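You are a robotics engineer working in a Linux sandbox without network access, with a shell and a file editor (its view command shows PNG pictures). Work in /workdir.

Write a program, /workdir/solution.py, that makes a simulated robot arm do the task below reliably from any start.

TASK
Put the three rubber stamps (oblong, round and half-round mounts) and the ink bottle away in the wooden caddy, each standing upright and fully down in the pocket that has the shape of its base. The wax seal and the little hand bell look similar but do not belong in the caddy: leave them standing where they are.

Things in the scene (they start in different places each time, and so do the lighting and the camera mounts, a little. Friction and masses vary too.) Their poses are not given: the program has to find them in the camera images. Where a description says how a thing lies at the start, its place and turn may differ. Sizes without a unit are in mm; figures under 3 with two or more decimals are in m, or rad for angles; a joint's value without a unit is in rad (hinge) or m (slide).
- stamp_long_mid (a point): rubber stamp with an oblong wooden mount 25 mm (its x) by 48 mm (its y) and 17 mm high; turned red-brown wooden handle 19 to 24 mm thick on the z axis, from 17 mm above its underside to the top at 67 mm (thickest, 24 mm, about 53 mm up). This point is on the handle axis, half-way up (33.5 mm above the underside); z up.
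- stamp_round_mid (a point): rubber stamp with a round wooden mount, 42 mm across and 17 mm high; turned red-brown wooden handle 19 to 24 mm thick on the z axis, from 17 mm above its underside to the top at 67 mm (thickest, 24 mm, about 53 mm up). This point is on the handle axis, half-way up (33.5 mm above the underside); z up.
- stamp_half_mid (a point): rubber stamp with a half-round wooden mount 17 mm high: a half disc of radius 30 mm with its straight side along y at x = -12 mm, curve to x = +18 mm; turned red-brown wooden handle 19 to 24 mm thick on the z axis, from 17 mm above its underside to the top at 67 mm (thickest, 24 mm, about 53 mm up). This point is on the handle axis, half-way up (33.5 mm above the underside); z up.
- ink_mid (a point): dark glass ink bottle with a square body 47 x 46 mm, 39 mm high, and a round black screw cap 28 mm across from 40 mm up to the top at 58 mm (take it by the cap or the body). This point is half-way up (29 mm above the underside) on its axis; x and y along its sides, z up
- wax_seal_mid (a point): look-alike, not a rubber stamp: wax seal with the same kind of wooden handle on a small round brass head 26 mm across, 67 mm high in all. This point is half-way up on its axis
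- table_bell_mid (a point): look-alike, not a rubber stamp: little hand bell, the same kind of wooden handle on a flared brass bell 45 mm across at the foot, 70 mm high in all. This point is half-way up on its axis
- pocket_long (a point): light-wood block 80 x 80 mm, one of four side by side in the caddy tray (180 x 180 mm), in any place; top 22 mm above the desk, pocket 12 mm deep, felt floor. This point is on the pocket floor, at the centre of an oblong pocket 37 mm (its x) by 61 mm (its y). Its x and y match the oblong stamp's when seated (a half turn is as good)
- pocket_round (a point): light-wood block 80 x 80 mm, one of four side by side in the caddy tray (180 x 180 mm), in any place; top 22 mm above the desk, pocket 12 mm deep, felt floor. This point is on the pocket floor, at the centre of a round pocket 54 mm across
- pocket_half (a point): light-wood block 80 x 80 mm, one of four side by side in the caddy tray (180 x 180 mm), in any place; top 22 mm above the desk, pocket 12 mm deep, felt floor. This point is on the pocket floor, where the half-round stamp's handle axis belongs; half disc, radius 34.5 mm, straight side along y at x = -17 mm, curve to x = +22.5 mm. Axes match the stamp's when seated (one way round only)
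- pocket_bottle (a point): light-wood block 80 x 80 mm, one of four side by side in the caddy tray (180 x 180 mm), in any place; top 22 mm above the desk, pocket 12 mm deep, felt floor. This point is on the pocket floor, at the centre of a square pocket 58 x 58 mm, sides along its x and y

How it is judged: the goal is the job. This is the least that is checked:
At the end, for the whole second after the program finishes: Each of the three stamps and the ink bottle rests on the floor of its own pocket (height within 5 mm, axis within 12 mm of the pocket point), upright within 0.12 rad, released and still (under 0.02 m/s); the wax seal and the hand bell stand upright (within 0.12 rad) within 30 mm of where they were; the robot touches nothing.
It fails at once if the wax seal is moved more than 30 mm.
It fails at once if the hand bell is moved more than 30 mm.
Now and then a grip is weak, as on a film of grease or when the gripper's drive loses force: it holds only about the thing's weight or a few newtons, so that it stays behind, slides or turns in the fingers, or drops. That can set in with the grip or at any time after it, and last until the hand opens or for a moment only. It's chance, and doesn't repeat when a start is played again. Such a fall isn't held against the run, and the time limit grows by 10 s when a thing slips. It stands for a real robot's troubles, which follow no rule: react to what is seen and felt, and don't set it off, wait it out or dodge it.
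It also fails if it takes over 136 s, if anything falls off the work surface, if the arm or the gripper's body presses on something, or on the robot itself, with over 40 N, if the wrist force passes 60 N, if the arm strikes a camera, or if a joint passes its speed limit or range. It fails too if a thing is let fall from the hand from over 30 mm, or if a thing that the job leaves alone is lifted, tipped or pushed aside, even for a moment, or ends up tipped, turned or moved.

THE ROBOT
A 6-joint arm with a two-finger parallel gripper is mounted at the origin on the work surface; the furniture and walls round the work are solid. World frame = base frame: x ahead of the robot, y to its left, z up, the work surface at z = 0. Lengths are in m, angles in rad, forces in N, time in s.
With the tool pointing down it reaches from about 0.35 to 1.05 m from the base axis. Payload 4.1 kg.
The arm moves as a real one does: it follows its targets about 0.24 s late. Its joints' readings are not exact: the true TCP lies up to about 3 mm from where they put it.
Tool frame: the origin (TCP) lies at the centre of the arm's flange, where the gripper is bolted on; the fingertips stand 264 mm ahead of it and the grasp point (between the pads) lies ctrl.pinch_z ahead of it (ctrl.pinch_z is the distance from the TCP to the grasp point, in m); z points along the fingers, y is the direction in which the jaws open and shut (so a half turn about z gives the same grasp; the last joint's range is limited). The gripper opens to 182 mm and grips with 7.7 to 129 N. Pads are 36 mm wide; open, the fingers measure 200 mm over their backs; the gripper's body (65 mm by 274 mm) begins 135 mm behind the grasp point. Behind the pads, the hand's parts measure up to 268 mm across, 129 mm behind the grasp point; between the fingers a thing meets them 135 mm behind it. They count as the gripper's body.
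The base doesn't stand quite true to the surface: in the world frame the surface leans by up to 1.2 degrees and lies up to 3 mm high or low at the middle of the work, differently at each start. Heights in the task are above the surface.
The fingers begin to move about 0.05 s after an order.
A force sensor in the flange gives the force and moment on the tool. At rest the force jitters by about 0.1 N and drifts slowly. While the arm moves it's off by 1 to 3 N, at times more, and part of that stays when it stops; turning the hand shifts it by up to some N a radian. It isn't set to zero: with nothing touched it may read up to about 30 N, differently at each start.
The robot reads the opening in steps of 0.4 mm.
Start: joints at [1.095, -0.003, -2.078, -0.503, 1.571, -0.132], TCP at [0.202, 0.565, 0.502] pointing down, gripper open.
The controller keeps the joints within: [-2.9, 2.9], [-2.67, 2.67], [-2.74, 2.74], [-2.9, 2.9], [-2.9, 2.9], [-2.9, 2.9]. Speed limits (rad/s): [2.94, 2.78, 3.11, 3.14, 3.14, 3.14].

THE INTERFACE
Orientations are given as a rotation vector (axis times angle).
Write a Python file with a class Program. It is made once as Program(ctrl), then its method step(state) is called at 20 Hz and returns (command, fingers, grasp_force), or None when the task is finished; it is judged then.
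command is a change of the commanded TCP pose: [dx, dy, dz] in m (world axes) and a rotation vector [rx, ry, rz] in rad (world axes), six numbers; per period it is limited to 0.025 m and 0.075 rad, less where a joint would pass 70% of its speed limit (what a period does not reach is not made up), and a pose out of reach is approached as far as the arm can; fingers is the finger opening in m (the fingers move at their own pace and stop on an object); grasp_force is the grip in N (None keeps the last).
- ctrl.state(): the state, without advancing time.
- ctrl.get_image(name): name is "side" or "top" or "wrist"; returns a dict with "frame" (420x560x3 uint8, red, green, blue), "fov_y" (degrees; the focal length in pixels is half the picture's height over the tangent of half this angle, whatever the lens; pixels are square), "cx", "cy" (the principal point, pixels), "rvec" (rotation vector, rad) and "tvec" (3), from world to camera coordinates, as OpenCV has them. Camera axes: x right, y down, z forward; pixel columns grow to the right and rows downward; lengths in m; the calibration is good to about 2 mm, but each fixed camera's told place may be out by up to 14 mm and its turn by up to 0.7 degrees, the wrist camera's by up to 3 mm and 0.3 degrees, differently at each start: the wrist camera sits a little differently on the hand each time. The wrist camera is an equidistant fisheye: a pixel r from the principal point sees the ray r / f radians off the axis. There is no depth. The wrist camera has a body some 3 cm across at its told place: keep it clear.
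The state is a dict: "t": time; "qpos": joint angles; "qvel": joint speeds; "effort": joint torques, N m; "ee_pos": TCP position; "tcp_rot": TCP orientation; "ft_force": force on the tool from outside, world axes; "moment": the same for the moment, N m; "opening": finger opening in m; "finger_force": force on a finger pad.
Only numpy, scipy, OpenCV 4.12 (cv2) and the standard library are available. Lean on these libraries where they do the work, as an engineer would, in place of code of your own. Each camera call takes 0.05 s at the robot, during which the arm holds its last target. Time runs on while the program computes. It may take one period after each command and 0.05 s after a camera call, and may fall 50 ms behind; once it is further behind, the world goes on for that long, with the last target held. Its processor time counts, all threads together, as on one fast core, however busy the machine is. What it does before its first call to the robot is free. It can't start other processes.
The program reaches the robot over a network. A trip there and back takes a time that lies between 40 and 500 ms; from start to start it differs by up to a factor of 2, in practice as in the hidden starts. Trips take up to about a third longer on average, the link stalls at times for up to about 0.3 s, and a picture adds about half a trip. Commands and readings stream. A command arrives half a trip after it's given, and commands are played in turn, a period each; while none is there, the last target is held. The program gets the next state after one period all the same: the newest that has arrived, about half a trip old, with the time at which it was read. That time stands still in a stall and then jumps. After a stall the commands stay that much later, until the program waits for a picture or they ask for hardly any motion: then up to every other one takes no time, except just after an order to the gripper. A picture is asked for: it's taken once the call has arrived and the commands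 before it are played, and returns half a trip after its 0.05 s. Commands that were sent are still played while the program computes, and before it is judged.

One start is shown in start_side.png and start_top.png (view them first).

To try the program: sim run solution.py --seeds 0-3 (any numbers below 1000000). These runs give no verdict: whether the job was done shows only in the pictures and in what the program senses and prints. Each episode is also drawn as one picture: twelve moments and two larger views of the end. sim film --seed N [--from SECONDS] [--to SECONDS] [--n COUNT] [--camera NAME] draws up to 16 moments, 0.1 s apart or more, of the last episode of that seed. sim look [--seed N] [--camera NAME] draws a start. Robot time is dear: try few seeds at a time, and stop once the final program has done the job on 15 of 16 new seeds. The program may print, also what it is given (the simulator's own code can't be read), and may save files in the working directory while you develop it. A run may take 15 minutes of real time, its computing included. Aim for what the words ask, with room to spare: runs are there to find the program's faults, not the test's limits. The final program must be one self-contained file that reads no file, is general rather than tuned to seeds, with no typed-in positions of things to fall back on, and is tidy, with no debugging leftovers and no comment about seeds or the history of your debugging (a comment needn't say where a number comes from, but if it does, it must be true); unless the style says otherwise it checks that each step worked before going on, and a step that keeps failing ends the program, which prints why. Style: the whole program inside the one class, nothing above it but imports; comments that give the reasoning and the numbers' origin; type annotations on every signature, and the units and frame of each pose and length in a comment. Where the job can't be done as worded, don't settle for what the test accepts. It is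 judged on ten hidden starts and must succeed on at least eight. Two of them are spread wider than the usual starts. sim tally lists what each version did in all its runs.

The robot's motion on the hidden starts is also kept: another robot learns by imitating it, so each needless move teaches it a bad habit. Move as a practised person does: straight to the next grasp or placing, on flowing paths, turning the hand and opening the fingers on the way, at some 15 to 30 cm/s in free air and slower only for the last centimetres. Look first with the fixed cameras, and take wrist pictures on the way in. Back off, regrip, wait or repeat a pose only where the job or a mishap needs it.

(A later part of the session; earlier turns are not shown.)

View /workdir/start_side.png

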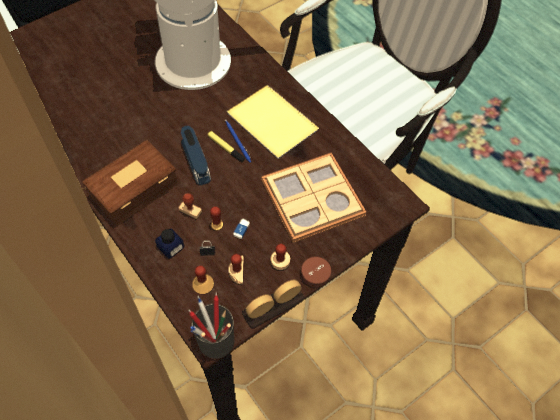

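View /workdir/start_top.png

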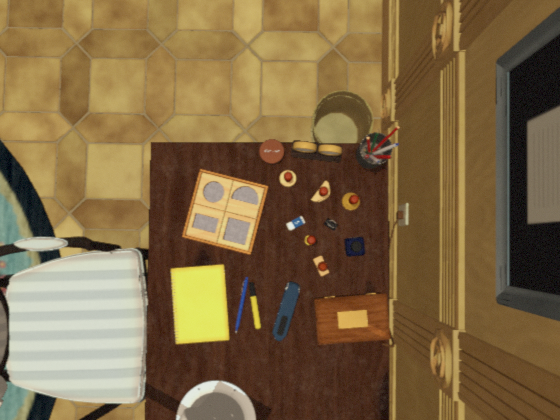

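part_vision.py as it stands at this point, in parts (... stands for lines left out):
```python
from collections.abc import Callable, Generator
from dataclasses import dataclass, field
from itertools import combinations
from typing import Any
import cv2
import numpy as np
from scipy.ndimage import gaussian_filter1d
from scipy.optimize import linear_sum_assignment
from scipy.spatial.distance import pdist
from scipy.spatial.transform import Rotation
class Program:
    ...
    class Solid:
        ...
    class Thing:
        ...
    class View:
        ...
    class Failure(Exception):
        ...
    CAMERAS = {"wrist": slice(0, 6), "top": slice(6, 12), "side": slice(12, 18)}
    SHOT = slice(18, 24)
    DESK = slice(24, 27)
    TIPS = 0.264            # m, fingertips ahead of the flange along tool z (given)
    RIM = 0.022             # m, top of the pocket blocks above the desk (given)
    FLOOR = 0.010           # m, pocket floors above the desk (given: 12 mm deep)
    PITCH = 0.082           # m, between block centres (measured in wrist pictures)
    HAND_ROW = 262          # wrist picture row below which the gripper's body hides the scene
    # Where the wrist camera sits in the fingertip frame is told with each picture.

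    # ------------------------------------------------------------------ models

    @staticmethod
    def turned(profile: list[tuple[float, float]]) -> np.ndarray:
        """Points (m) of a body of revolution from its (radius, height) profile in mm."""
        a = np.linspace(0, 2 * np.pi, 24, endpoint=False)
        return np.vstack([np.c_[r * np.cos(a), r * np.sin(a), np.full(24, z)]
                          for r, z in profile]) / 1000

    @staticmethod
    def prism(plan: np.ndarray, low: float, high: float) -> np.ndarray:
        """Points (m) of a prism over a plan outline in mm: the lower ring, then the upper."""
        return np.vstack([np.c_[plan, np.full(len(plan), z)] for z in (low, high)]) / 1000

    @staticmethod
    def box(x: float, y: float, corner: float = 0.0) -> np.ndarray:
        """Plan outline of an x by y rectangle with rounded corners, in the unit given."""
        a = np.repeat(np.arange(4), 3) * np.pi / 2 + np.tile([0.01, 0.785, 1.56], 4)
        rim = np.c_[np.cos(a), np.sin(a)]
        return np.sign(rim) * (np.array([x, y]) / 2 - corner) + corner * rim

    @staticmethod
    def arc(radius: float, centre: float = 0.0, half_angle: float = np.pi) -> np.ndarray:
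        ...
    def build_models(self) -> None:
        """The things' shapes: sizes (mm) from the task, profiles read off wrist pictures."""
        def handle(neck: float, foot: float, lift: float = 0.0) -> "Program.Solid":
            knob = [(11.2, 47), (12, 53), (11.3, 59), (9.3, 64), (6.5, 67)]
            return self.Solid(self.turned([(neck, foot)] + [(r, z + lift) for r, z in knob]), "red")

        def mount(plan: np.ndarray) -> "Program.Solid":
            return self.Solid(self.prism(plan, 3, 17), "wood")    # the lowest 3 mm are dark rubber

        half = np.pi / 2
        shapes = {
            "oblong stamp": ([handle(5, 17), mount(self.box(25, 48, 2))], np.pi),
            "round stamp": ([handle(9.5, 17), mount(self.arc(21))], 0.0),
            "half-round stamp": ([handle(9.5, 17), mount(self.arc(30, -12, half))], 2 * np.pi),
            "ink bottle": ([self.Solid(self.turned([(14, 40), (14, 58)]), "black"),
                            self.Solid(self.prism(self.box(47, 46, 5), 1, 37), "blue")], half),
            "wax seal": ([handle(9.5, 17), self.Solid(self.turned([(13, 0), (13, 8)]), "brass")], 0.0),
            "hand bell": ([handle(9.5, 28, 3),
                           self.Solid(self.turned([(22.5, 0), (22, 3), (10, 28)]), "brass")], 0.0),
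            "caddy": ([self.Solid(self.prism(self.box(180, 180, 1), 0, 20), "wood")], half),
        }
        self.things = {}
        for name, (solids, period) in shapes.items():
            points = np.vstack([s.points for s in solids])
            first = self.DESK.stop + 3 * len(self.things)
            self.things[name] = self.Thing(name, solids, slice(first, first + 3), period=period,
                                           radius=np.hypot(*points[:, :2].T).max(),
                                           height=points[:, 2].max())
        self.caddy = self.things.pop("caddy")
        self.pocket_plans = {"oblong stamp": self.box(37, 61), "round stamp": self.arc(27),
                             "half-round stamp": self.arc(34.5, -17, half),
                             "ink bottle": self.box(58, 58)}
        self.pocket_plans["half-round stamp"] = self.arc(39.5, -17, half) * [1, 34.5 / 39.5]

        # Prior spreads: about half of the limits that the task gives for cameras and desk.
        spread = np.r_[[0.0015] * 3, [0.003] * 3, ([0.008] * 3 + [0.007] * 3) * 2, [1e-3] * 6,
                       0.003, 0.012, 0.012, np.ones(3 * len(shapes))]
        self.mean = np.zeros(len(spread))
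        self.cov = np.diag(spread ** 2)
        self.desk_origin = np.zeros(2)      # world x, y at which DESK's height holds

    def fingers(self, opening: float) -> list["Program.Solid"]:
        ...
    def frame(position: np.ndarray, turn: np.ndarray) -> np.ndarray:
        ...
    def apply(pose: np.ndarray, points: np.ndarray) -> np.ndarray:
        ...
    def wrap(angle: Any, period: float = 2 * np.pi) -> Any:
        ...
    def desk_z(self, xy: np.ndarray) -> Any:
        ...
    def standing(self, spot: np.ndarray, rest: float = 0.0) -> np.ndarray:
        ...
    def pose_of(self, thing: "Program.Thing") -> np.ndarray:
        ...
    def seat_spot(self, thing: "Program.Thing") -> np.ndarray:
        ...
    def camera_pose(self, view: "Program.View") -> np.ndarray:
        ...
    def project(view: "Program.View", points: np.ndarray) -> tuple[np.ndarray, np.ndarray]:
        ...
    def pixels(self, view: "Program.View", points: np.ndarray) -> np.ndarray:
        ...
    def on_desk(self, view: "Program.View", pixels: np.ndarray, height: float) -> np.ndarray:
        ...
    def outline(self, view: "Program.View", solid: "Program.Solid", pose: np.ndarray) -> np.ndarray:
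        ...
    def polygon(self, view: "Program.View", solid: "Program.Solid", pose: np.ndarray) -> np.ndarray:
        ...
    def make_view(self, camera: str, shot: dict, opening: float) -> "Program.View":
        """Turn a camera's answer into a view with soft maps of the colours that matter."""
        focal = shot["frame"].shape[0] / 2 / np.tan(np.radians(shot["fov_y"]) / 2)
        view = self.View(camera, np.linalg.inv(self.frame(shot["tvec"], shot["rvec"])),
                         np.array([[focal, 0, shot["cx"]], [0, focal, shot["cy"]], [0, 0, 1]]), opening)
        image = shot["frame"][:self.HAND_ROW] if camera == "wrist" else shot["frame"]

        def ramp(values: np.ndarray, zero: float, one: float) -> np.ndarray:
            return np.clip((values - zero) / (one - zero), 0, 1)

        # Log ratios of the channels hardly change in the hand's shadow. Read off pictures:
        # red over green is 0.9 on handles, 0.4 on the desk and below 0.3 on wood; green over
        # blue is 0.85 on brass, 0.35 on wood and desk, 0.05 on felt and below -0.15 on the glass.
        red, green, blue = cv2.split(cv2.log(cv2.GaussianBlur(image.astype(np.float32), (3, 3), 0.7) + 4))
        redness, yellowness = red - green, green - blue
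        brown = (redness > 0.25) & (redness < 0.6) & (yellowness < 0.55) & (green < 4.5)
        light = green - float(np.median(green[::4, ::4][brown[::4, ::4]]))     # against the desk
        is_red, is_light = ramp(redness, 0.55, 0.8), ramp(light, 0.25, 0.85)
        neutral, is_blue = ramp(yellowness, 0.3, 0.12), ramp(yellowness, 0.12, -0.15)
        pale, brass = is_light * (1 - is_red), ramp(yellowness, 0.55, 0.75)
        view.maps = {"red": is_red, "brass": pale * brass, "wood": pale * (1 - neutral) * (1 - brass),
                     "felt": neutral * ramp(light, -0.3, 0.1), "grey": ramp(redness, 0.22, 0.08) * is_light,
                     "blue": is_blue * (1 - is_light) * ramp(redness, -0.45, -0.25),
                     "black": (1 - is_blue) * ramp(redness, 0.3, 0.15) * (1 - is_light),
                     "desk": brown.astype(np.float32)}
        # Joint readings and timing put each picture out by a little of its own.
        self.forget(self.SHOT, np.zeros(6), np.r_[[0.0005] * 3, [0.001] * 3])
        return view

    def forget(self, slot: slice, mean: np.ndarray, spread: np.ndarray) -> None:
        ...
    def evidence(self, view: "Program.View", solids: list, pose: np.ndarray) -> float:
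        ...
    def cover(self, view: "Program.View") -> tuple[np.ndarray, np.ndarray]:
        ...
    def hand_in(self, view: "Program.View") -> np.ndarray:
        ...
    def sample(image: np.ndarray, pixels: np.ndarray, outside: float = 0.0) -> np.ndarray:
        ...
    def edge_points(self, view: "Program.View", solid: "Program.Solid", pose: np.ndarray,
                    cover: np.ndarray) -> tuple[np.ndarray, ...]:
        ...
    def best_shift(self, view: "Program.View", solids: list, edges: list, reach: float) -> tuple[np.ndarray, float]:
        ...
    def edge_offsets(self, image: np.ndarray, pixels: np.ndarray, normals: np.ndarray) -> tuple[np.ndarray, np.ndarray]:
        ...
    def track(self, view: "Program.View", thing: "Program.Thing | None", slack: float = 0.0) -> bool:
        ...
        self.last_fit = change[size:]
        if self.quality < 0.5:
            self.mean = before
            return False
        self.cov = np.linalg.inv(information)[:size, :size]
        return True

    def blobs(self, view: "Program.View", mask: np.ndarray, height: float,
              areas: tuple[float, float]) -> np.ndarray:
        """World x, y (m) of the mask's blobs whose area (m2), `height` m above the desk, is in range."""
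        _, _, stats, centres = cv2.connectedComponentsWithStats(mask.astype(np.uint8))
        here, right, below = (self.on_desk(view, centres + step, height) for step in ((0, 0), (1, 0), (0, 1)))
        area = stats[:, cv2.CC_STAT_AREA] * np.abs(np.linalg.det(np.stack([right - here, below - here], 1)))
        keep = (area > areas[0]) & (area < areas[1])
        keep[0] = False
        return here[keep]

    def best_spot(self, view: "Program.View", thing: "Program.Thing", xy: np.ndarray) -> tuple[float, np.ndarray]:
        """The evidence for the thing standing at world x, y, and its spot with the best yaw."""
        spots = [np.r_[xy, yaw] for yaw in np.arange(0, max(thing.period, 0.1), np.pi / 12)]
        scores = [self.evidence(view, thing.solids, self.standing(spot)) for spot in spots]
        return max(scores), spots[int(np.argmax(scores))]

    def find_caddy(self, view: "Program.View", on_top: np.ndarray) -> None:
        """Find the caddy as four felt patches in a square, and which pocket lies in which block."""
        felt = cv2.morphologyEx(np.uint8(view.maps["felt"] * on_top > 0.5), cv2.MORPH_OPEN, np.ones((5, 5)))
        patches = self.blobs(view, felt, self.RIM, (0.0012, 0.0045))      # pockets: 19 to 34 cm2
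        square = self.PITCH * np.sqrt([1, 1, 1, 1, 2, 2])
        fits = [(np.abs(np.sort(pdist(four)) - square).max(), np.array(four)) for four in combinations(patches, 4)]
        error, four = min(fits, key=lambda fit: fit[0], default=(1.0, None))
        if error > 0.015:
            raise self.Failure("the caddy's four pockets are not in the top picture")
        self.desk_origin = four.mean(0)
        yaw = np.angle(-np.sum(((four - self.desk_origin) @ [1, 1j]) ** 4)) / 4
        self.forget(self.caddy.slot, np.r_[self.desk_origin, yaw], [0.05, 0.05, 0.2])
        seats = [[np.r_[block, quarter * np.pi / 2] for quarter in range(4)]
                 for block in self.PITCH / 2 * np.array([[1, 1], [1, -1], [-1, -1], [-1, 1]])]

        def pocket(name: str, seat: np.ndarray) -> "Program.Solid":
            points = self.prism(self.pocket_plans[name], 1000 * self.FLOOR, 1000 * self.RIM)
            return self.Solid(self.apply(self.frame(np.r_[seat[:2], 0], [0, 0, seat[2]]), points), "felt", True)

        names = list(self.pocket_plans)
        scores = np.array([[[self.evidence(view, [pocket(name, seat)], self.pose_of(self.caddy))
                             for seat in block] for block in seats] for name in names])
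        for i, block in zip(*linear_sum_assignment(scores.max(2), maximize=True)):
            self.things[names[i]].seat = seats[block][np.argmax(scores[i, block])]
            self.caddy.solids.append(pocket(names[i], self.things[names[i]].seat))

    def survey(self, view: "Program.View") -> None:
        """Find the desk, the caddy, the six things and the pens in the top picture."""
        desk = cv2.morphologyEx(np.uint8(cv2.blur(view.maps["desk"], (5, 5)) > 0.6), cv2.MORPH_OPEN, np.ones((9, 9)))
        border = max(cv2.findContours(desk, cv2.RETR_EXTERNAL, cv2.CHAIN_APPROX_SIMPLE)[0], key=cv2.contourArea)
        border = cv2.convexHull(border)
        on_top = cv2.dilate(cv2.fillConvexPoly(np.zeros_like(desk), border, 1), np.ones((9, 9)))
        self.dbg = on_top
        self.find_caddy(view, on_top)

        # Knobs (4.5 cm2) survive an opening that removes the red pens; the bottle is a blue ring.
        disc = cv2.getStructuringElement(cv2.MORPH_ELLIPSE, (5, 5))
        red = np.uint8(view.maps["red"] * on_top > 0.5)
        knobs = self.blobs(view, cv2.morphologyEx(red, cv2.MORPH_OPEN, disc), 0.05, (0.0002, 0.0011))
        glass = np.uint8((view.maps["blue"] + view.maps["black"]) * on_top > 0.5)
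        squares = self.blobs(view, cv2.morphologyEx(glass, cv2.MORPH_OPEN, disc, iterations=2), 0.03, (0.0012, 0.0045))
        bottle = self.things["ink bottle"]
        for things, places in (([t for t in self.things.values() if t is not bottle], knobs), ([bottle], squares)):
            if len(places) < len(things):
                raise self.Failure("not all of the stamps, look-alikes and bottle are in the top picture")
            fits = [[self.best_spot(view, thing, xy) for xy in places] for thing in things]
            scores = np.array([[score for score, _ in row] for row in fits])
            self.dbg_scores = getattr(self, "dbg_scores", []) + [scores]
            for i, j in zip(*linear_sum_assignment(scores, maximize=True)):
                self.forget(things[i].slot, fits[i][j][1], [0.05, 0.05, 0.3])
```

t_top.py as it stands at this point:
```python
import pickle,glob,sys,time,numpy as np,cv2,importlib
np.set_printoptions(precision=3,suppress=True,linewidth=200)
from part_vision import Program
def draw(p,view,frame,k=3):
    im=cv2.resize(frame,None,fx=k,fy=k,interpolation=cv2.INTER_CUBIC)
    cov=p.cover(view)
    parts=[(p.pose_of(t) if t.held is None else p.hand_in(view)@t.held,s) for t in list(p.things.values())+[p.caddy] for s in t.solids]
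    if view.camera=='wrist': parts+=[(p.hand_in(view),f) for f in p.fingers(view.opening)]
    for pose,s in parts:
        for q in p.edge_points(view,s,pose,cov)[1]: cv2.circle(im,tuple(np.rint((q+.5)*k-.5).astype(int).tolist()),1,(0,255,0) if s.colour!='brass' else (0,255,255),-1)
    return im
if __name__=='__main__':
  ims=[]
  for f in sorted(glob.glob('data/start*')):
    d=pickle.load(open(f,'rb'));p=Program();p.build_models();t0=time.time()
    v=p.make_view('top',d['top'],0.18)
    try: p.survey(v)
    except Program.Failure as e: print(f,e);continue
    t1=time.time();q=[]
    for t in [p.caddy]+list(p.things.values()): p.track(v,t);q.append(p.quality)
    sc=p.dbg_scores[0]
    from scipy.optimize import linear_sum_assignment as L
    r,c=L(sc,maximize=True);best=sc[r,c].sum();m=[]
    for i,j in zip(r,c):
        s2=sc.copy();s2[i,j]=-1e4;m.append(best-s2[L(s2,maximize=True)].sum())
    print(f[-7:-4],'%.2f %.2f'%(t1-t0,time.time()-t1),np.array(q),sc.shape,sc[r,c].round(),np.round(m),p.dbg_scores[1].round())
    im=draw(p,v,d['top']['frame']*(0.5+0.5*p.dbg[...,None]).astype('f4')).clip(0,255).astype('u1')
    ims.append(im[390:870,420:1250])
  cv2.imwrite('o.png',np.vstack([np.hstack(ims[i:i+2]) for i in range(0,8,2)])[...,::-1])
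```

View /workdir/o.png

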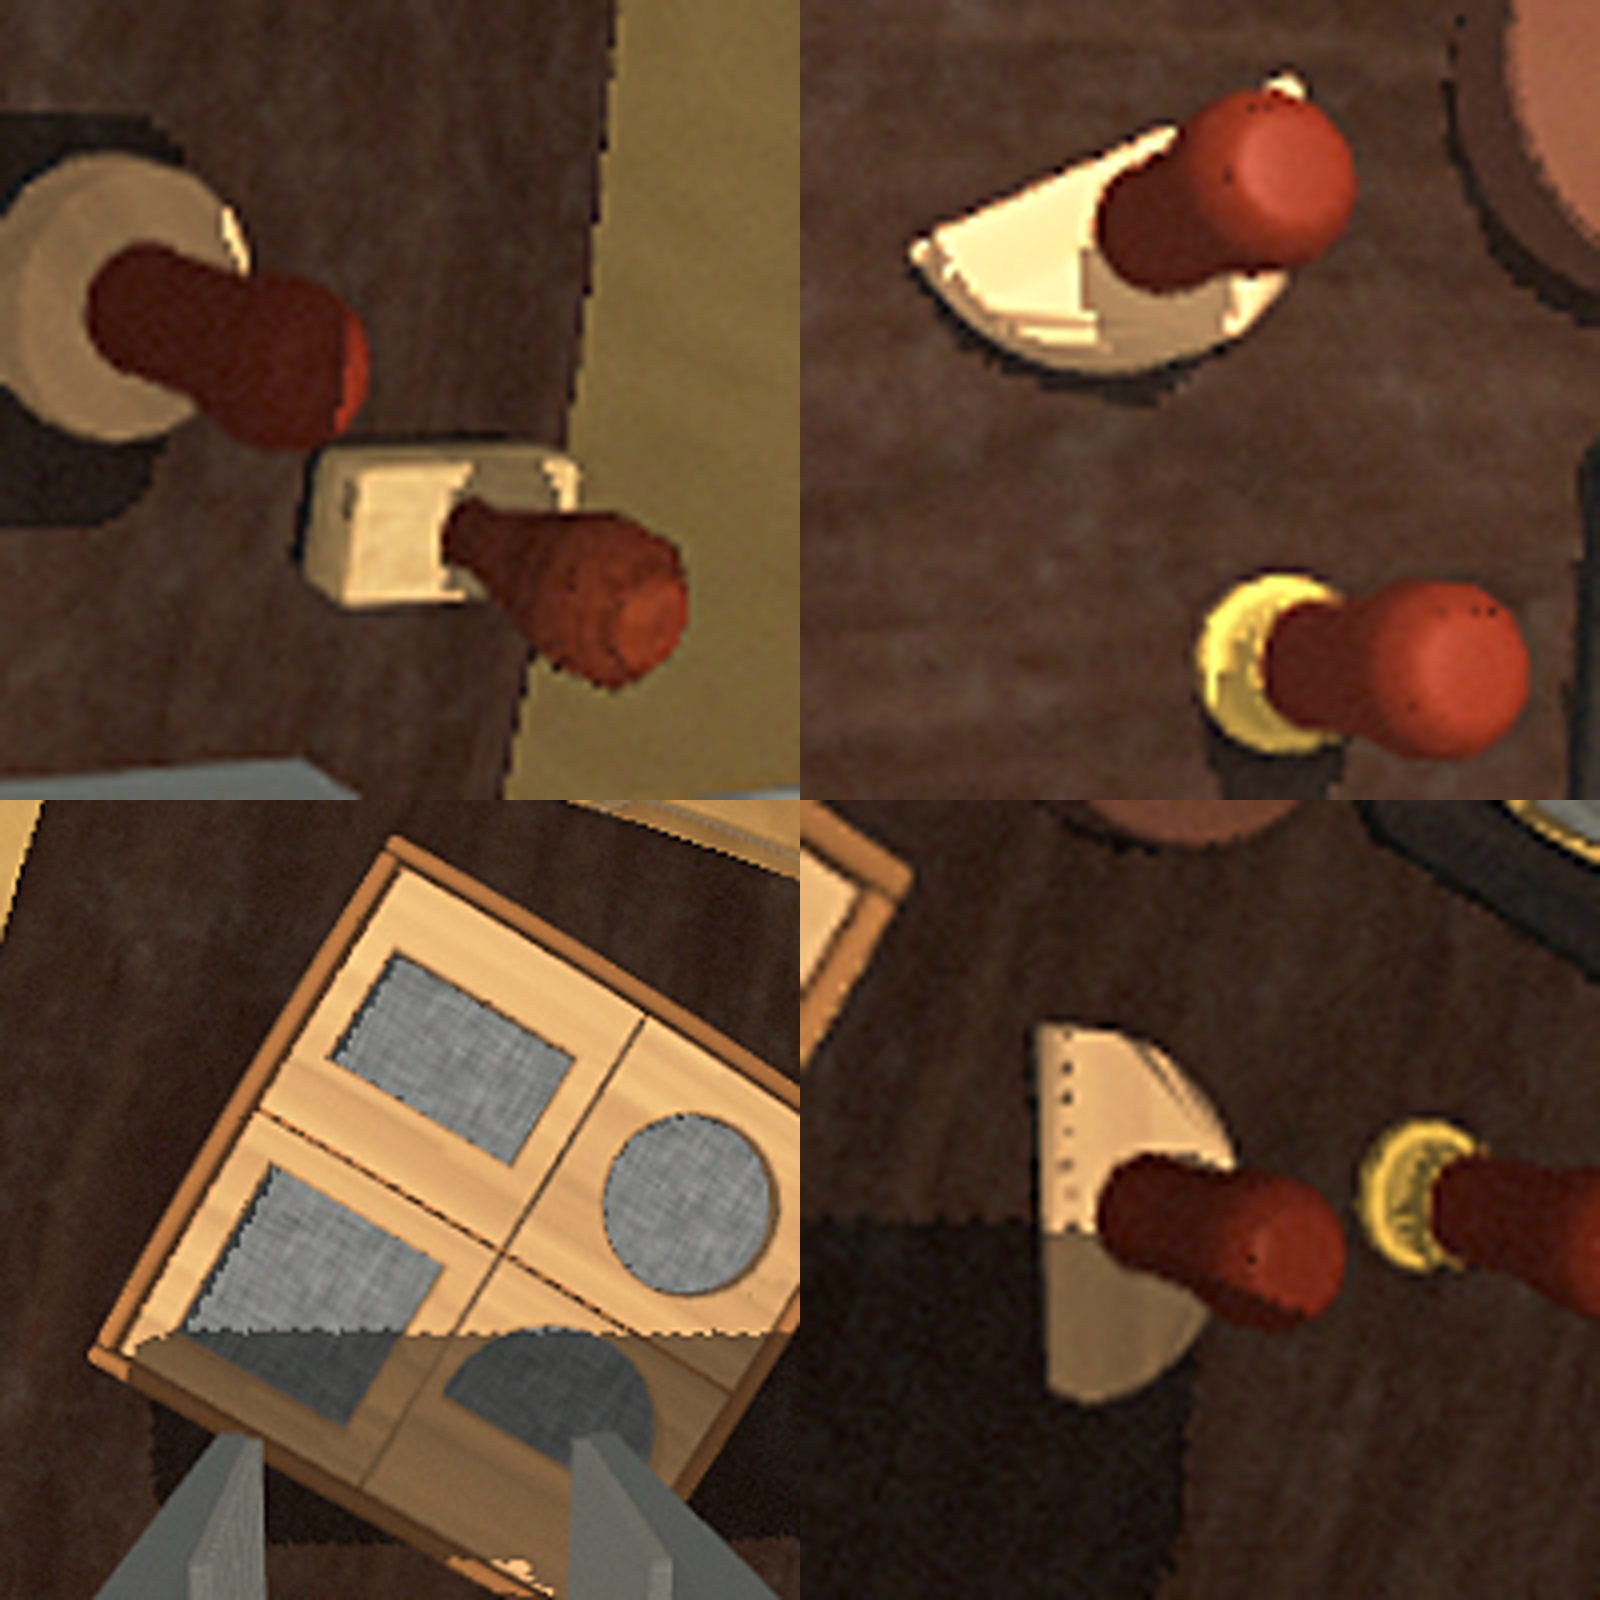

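```bash
cd /workdir; cat > v8.py <<'E'
import pickle,numpy as np,cv2
from part_vision import Program
rows=[]
for i in (0,4,6,10,15,20,23):
    d=pickle.load(open('data/start_%03d.pkl'%i,'rb'));p=Program();p.build_models();v=p.make_view('top',d['top'],.1);m=v.maps
    r=[d['top']['frame'],np.dstack([m['red'],m['wood'],m['felt']])*255,np.dstack([m['brass'],m['black'],m['blue']])*255,np.dstack([m['desk']]*3)*255]
    rows.append(np.hstack([cv2.resize(x[120:290,140:410].astype('u1'),None,fx=1.7,fy=1.7) for x in r]))
cv2.imwrite('o.png',np.vstack(rows)[...,::-1])
E
python3 v8.py
```

View /workdir/o.png

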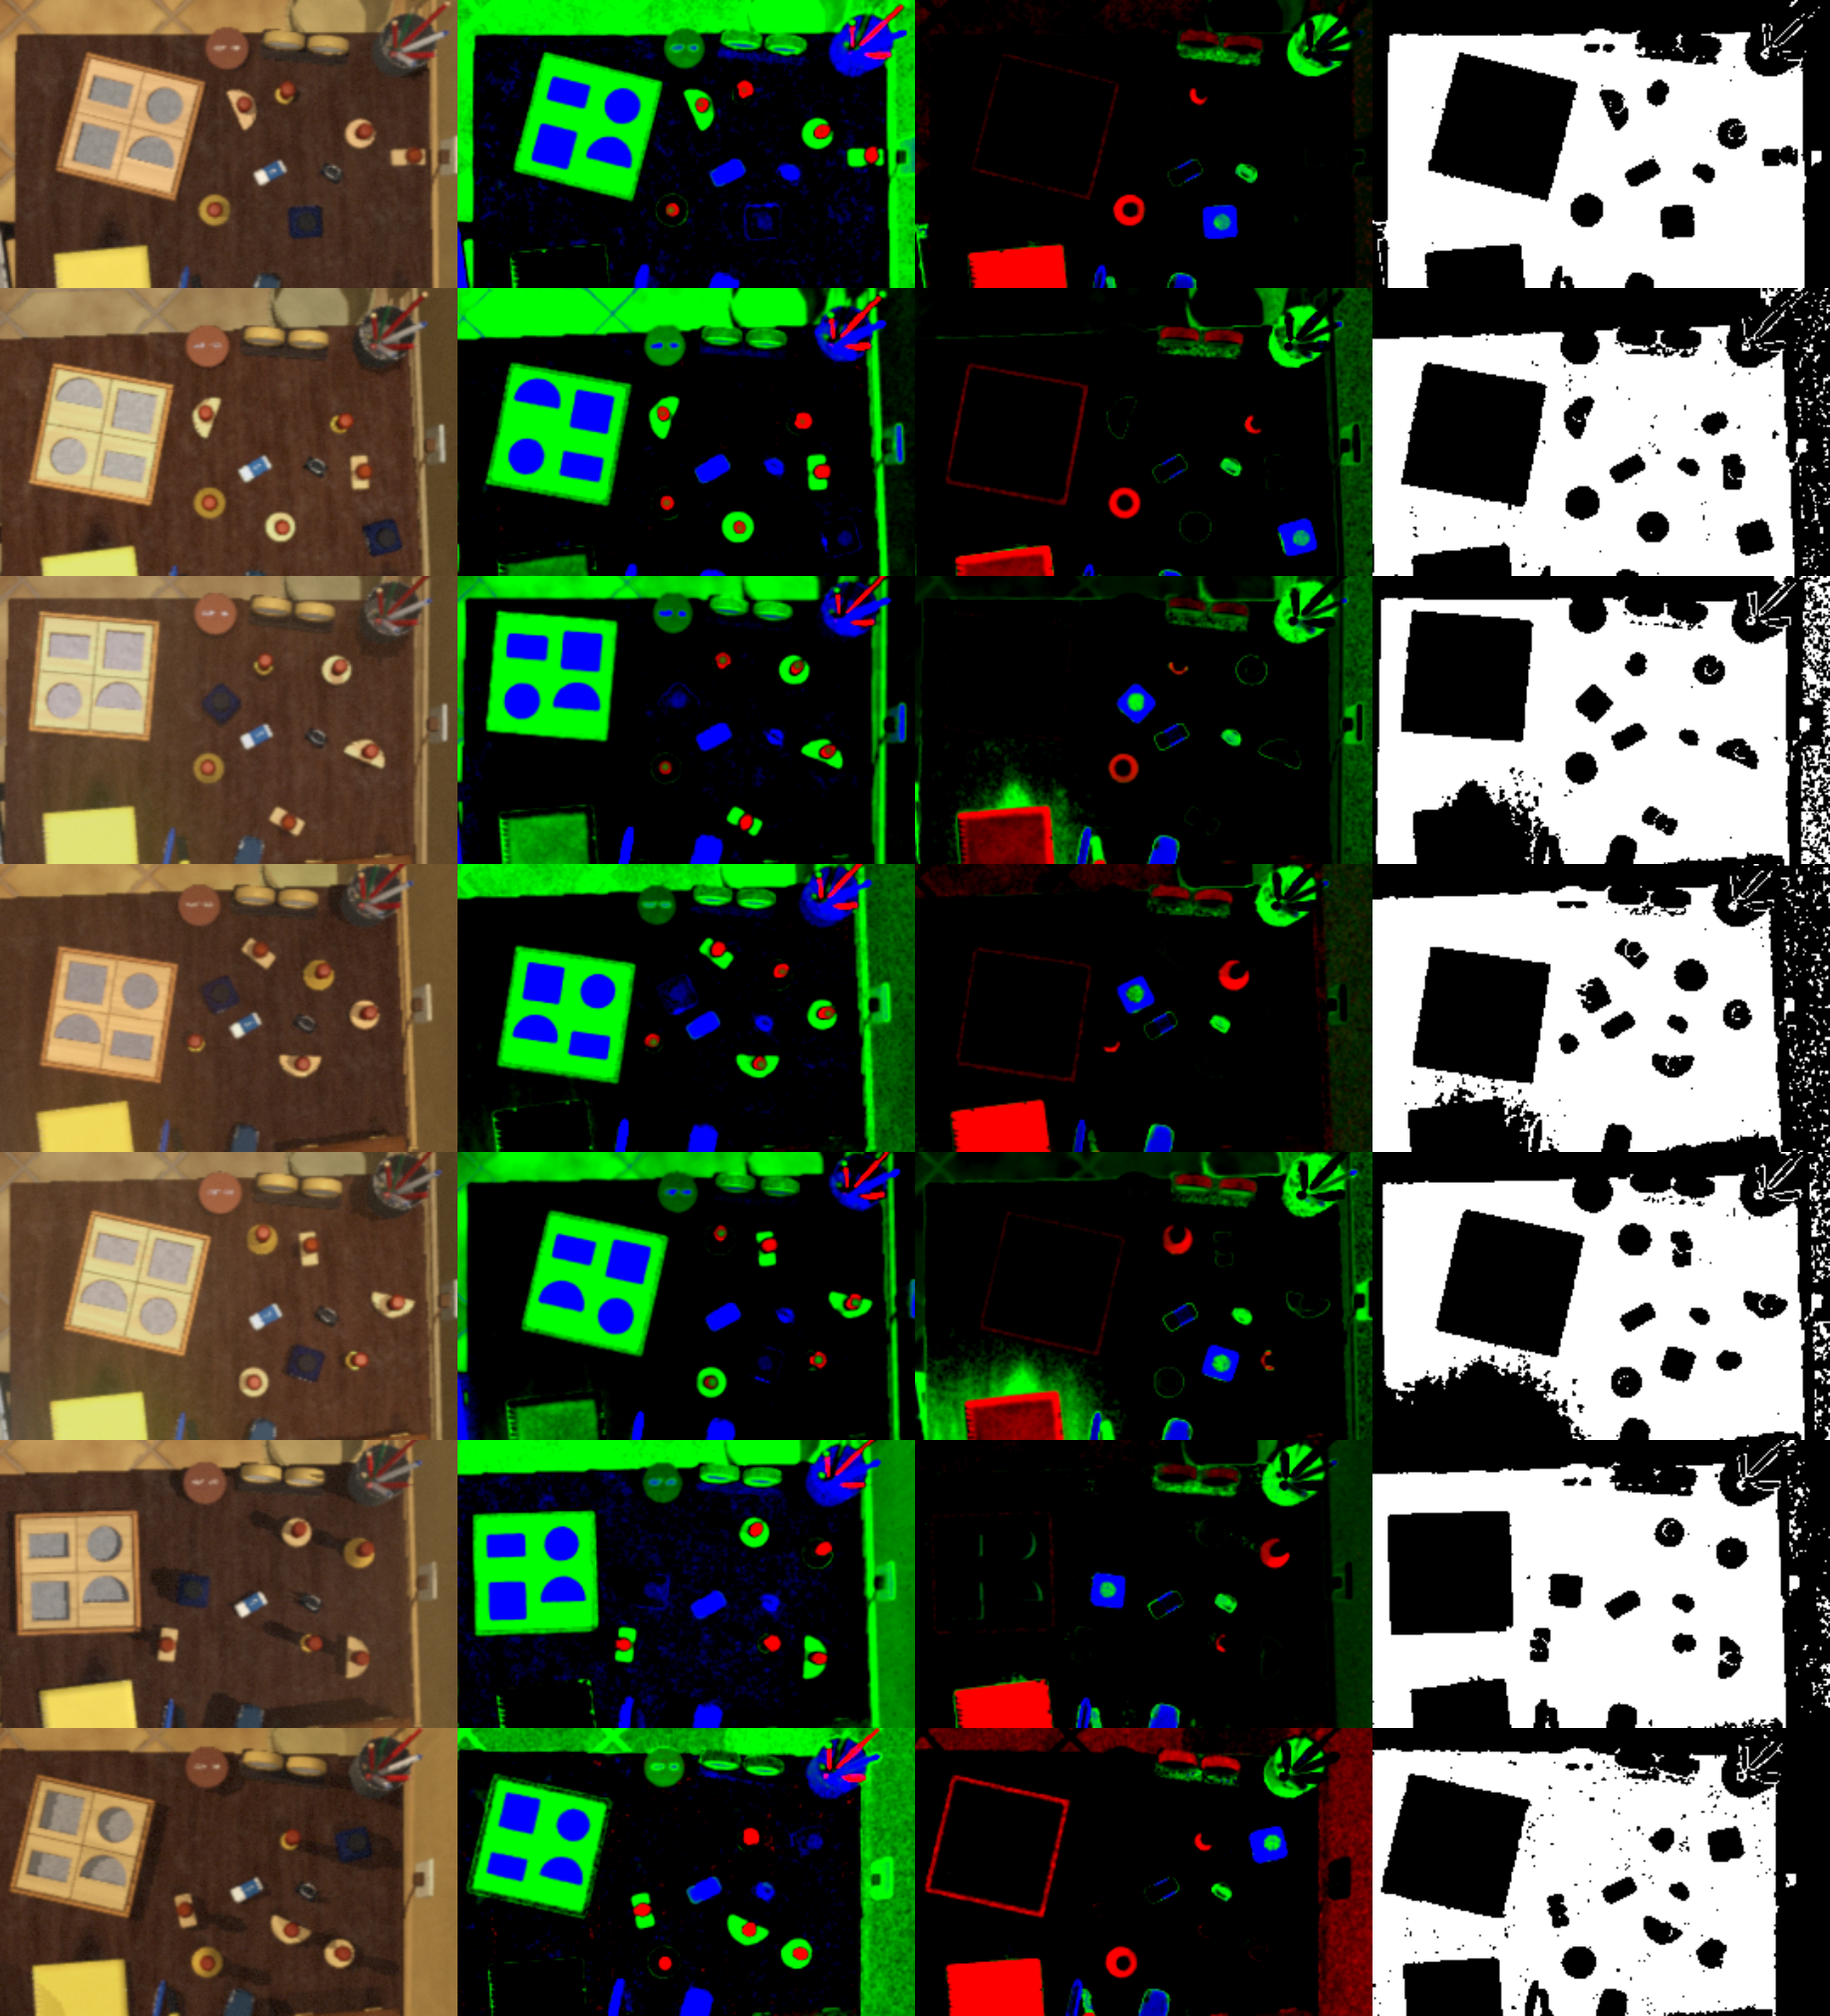

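```bash
cd /workdir; python3 - <<'E'
s=open('part_vision.py').read()
a=s.index('        brown = (redness');b=s.index('        # Joint readings and timing')
s=s[:a]+'''        brown = (redness > 0.25) & (redness < 0.6) & (yellowness < 0.55) & (green < 4.5)
        light, flush = (image - float(np.median(image[::4, ::4][brown[::4, ::4]]))
                        for image in (green, redness))                       # both against the desk
        is_red, is_light = ramp(flush, 0.15, 0.4), ramp(light, 0.25, 0.85)
        neutral, is_blue = ramp(yellowness, 0.3, 0.12), ramp(yellowness, 0.12, -0.15)
        pale, dark = is_light * (1 - is_red), 1 - is_light
        view.maps = {"red": is_red,
                     "brass": pale * ramp(yellowness, 0.4, 0.8),
                     "wood": pale * (1 - neutral) * ramp(yellowness, 0.95, 0.55),
                     "felt": neutral * ramp(light, -0.3, 0.1),
                     "grey": is_light * ramp(redness, 0.22, 0.08),
                     "blue": dark * is_blue * ramp(redness, -0.45, -0.25),
                     "black": dark * (1 - is_blue) * ramp(redness, 0.3, 0.15) * ramp(yellowness, 0.45, 0.3),
                     "desk": brown.astype(np.float32)}
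'''+s[b:]
s=s.replace('''                             "half-round stamp": self.arc(34.5, -17, half),
                             "ink bottle": self.box(58, 58)}
        self.pocket_plans["half-round stamp"] = self.arc(39.5, -17, half) * [1, 34.5 / 39.5]
''','''                             "half-round stamp": self.arc(34.5, -12, np.arccos(-5 / 34.5)),
                             "ink bottle": self.box(58, 58)}
''')
a=s.index('    def blobs(');b=s.index('    def best_spot(')
s=s[:a]+'''    @staticmethod
    def peaks(image: np.ndarray, size: float, count: int) -> np.ndarray:
        """Pixels of the `count` strongest blobs about `size` pixels across, strongest first."""
        blob = cv2.GaussianBlur(image, (0, 0), size / 3) - cv2.GaussianBlur(image, (0, 0), size / 1.5)
        top = cv2.dilate(blob, np.ones((int(size) | 1,) * 2))
        rows, columns = np.nonzero((blob == top) & (blob > 0.03))
        return np.c_[columns, rows][np.argsort(-blob[rows, columns])[:count]]

'''+s[b:]
s=s.replace('''        felt = cv2.morphologyEx(np.uint8(view.maps["felt"] * on_top > 0.5), cv2.MORPH_OPEN, np.ones((5, 5)))
        patches = self.blobs(view, felt, self.RIM, (0.0012, 0.0045))      # pockets: 19 to 34 cm2
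''','''        patches = self.on_desk(view, self.peaks(view.maps["felt"] * on_top, 0.05 * scale, 10), self.RIM)
''').replace('on_top: np.ndarray) -> None','on_top: np.ndarray, scale: float) -> None')
a=s.index('        self.find_caddy(view, on_top)');b=s.index('        bottle = self.things["ink bottle"]')
s=s[:a]+'''        scale = view.matrix[0, 0] / view.pose[2, 3]         # pixels per m on the desk
        self.find_caddy(view, on_top, scale)

        # Knobs are 24 mm across, the bottle 47 mm, and the dark grey pen cup about 75 mm.
        knobs = self.on_desk(view, self.peaks(view.maps["red"] * on_top, 0.024 * scale, 9), 0.05)
        squares = self.on_desk(view, self.peaks(view.maps["blue"] * on_top, 0.06 * scale, 4), 0.03)
        self.pen_cup = self.on_desk(view, self.peaks(view.maps["black"] * on_top, 0.09 * scale, 1), 0.06)
'''+s[b:]
open('part_vision.py','w').write(s)
E
sed -i 's/,p.dbg_scores\[1\].round())/,p.dbg_scores[1].round(),p.pen_cup)/' t_top.py
OMP_NUM_THREADS=1 OPENBLAS_NUM_THREADS=1 python3 t_top.py
```

View /workdir/o.png

```text
000 0.13 0.04 [0.897 1.    0.85  1.    1.    1.    1.   ] (5, 7) [ 95. 125. 108.  50.  77.] [ 68. 121.  68. 135. 210.] [[ 137. -108. -272. -319.]] [[ 0.665 -0.358]]
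001 0.13 0.05 [0.898 1.    1.    1.    1.    1.    1.   ] (5, 7) [ 80. 119. 170.  32.  96.] [ 74. 135.  74. 131. 229.] [[ 124. -137. -329. -301.]] [[ 0.65  -0.336]]
002 0.13 0.04 [0.896 1.    1.    1.    1.    1.    1.   ] (5, 7) [ 76. 103. 122.  14. 103.] [ 47. 106.  47.  95. 222.] [[ 178. -134.  -10. -315.]] [[ 0.67  -0.356]]
003 0.13 0.05 [0.897 1.    0.125 0.727 1.    1.    1.   ] (5, 7) [109. -19.  59. -14. 108.] [ 54.  67.  54.  83. 211.] [[ 119.  -25. -247. -304.]] [[ 0.662 -0.367]]
004 0.13 0.04 [0.904 1.    1.    1.    1.    1.    1.   ] (5, 7) [124.  98. 101.  38.  90.] [ 80. 150.  80. 126. 224.] [[  83. -153. -286. -349.]] [[ 0.648 -0.352]]
005 0.13 0.05 [0.908 1.    0.875 0.778 1.    1.    1.   ] (5, 7) [73. 90. 23. -3. 59.] [ 47.  86.  47.  86. 187.] [[ 138. -143. -279. -318.]] [[0.021 0.003]]
006 0.14 0.05 [0.902 1.    0.667 1.    1.    1.    1.   ] (5, 9) [ 90.  63.  83.   1. -15.] [ 64. 114.  64.  95. 154.] [[ -57.  154. -276.]] [[ 0.664 -0.365]]
007 0.13 0.04 [0.904 1.    1.    1.    1.    1.    1.   ] (5, 7) [ 61.  77. 112.   3. 127.] [ 68. 140.  68.  93. 236.] [[ 140. -134. -332. -280.]] [[ 0.665 -0.357]]
008 0.13 0.05 [0.903 1.    1.    0.87  1.    0.812 1.   ] (5, 7) [ 82.  62.  43.  33. 121.] [ 53. 105.  53. 122. 190.] [[ 133. -161. -320. -283.]] [[ 0.659 -0.366]]
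009 0.13 0.04 [0.902 1.    0.944 0.75  1.    1.    0.625] (5, 7) [103.  37.  80. -11.  36.] [ 63.  72.  63.  78. 179.] [[ 193. -122. -313. -266.]] [[ 0.674 -0.352]]
010 0.13 0.04 [0.902 1.    1.    0.87  1.    0.875 0.762] (5, 7) [ 88.  46.  77. -32.  62.] [ 69.  74.  69.  50. 177.] [[ -76.   98. -314.]] [[ 0.659 -0.352]]
011 0.13 0.04 [0.904 1.    1.    1.    1.    1.    1.   ] (5, 7) [129. 145. 145.  71. 102.] [ 62. 140.  62. 172. 216.] [[ 152. -122.  -24. -326.]] [[ 0.644 -0.357]]
012 0.13 0.04 [0.88  1.    0.688 0.87  1.    0.75  0.727] (5, 7) [ 94.  11.  44. -32.  33.] [ 27.  89.  27.  62. 184.] [[ 127.  -21. -305. -265.]] [[ 0.658 -0.348]]
013 0.13 0.05 [0.903 1.    0.562 0.96  1.    0.688 0.842] (5, 7) [ 73.  33. 121.  23.  50.] [ 61. 103.  61. 119. 202.] [[ -82.  163. -303. -323.]] [[ 0.676 -0.349]]
014 0.13 0.04 [0.903 1.    1.    1.    1.    1.    1.   ] (5, 7) [ 73.  73. 164.  60. 126.] [ 78. 108.  78. 157. 210.] [[ 163. -127. -278. -328.]] [[ 0.661 -0.343]]
015 0.15 0.04 [0.903 1.    0.562 0.87  1.    0.75  0.727] (5, 9) [56. 20. 69. -6. -2.] [ 54.  86.  54.  83. 157.] [[ -83.  142. -295. -367.]] [[ 0.661 -0.356]]
016 0.12 0.04 [0.908 1.    1.    1.    1.    1.    1.   ] (5, 7) [ 79.  62. 139.  45.  99.] [ 61.  96.  61. 138. 206.] [[ 104.  -81. -314. -264.]] [[ 0.655 -0.371]]
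017 0.13 0.04 [0.904 1.    1.    1.    1.    1.    1.   ] (5, 8) [ 58.  79. 105.  37.  80.] [ 85. 126.  85. 137. 181.] [[ -77.  104. -309. -378.]] [[ 0.645 -0.349]]
018 0.12 0.05 [0.903 1.    1.    1.    1.    1.    1.   ] (5, 7) [ 76.  81. 121.  31.  76.] [ 45.  98.  45. 134. 212.] [[ 106. -151.  -46. -257.]] [[ 0.66  -0.346]]
019 0.14 0.05 [0.896 1.    1.    1.    1.    1.    1.   ] (5, 9) [64. 90. 99. 17. 57.] [ 77. 120.  77. 106. 175.] [[ -48.  125. -274. -373.]] [[ 0.672 -0.343]]
020 0.12 0.04 [0.891 1.    1.    1.    1.    1.    1.   ] (5, 7) [ 88.  99. 125.  37.  58.] [ 57. 113.  57. 131. 162.] [[ -39.  161. -245. -312.]] [[ 0.662 -0.37 ]]
021 0.15 0.05 [0.907 1.    1.    1.    1.    1.    1.   ] (5, 9) [ 55.  56. 109.  30.  25.] [ 71. 102.  71. 102. 143.] [[ -44.  126. -288. -297.]] [[ 0.678 -0.348]]
022 0.12 0.05 [0.907 1.    0.5   1.    1.    0.875 0.762] (5, 7) [ 91.  84.  97. -24. 108.] [ 35.  84.  35.  50. 238.] [[ 168. -117. -280. -316.]] [[ 0.658 -0.363]]
023 0.12 0.04 [0.902 1.    1.    1.    1.    1.    1.   ] (5, 7) [101. 122. 154.  65. 144.] [ 68. 113.  68. 145. 245.] [[ 145. -136. -316. -253.]] [[ 0.657 -0.368]]
```

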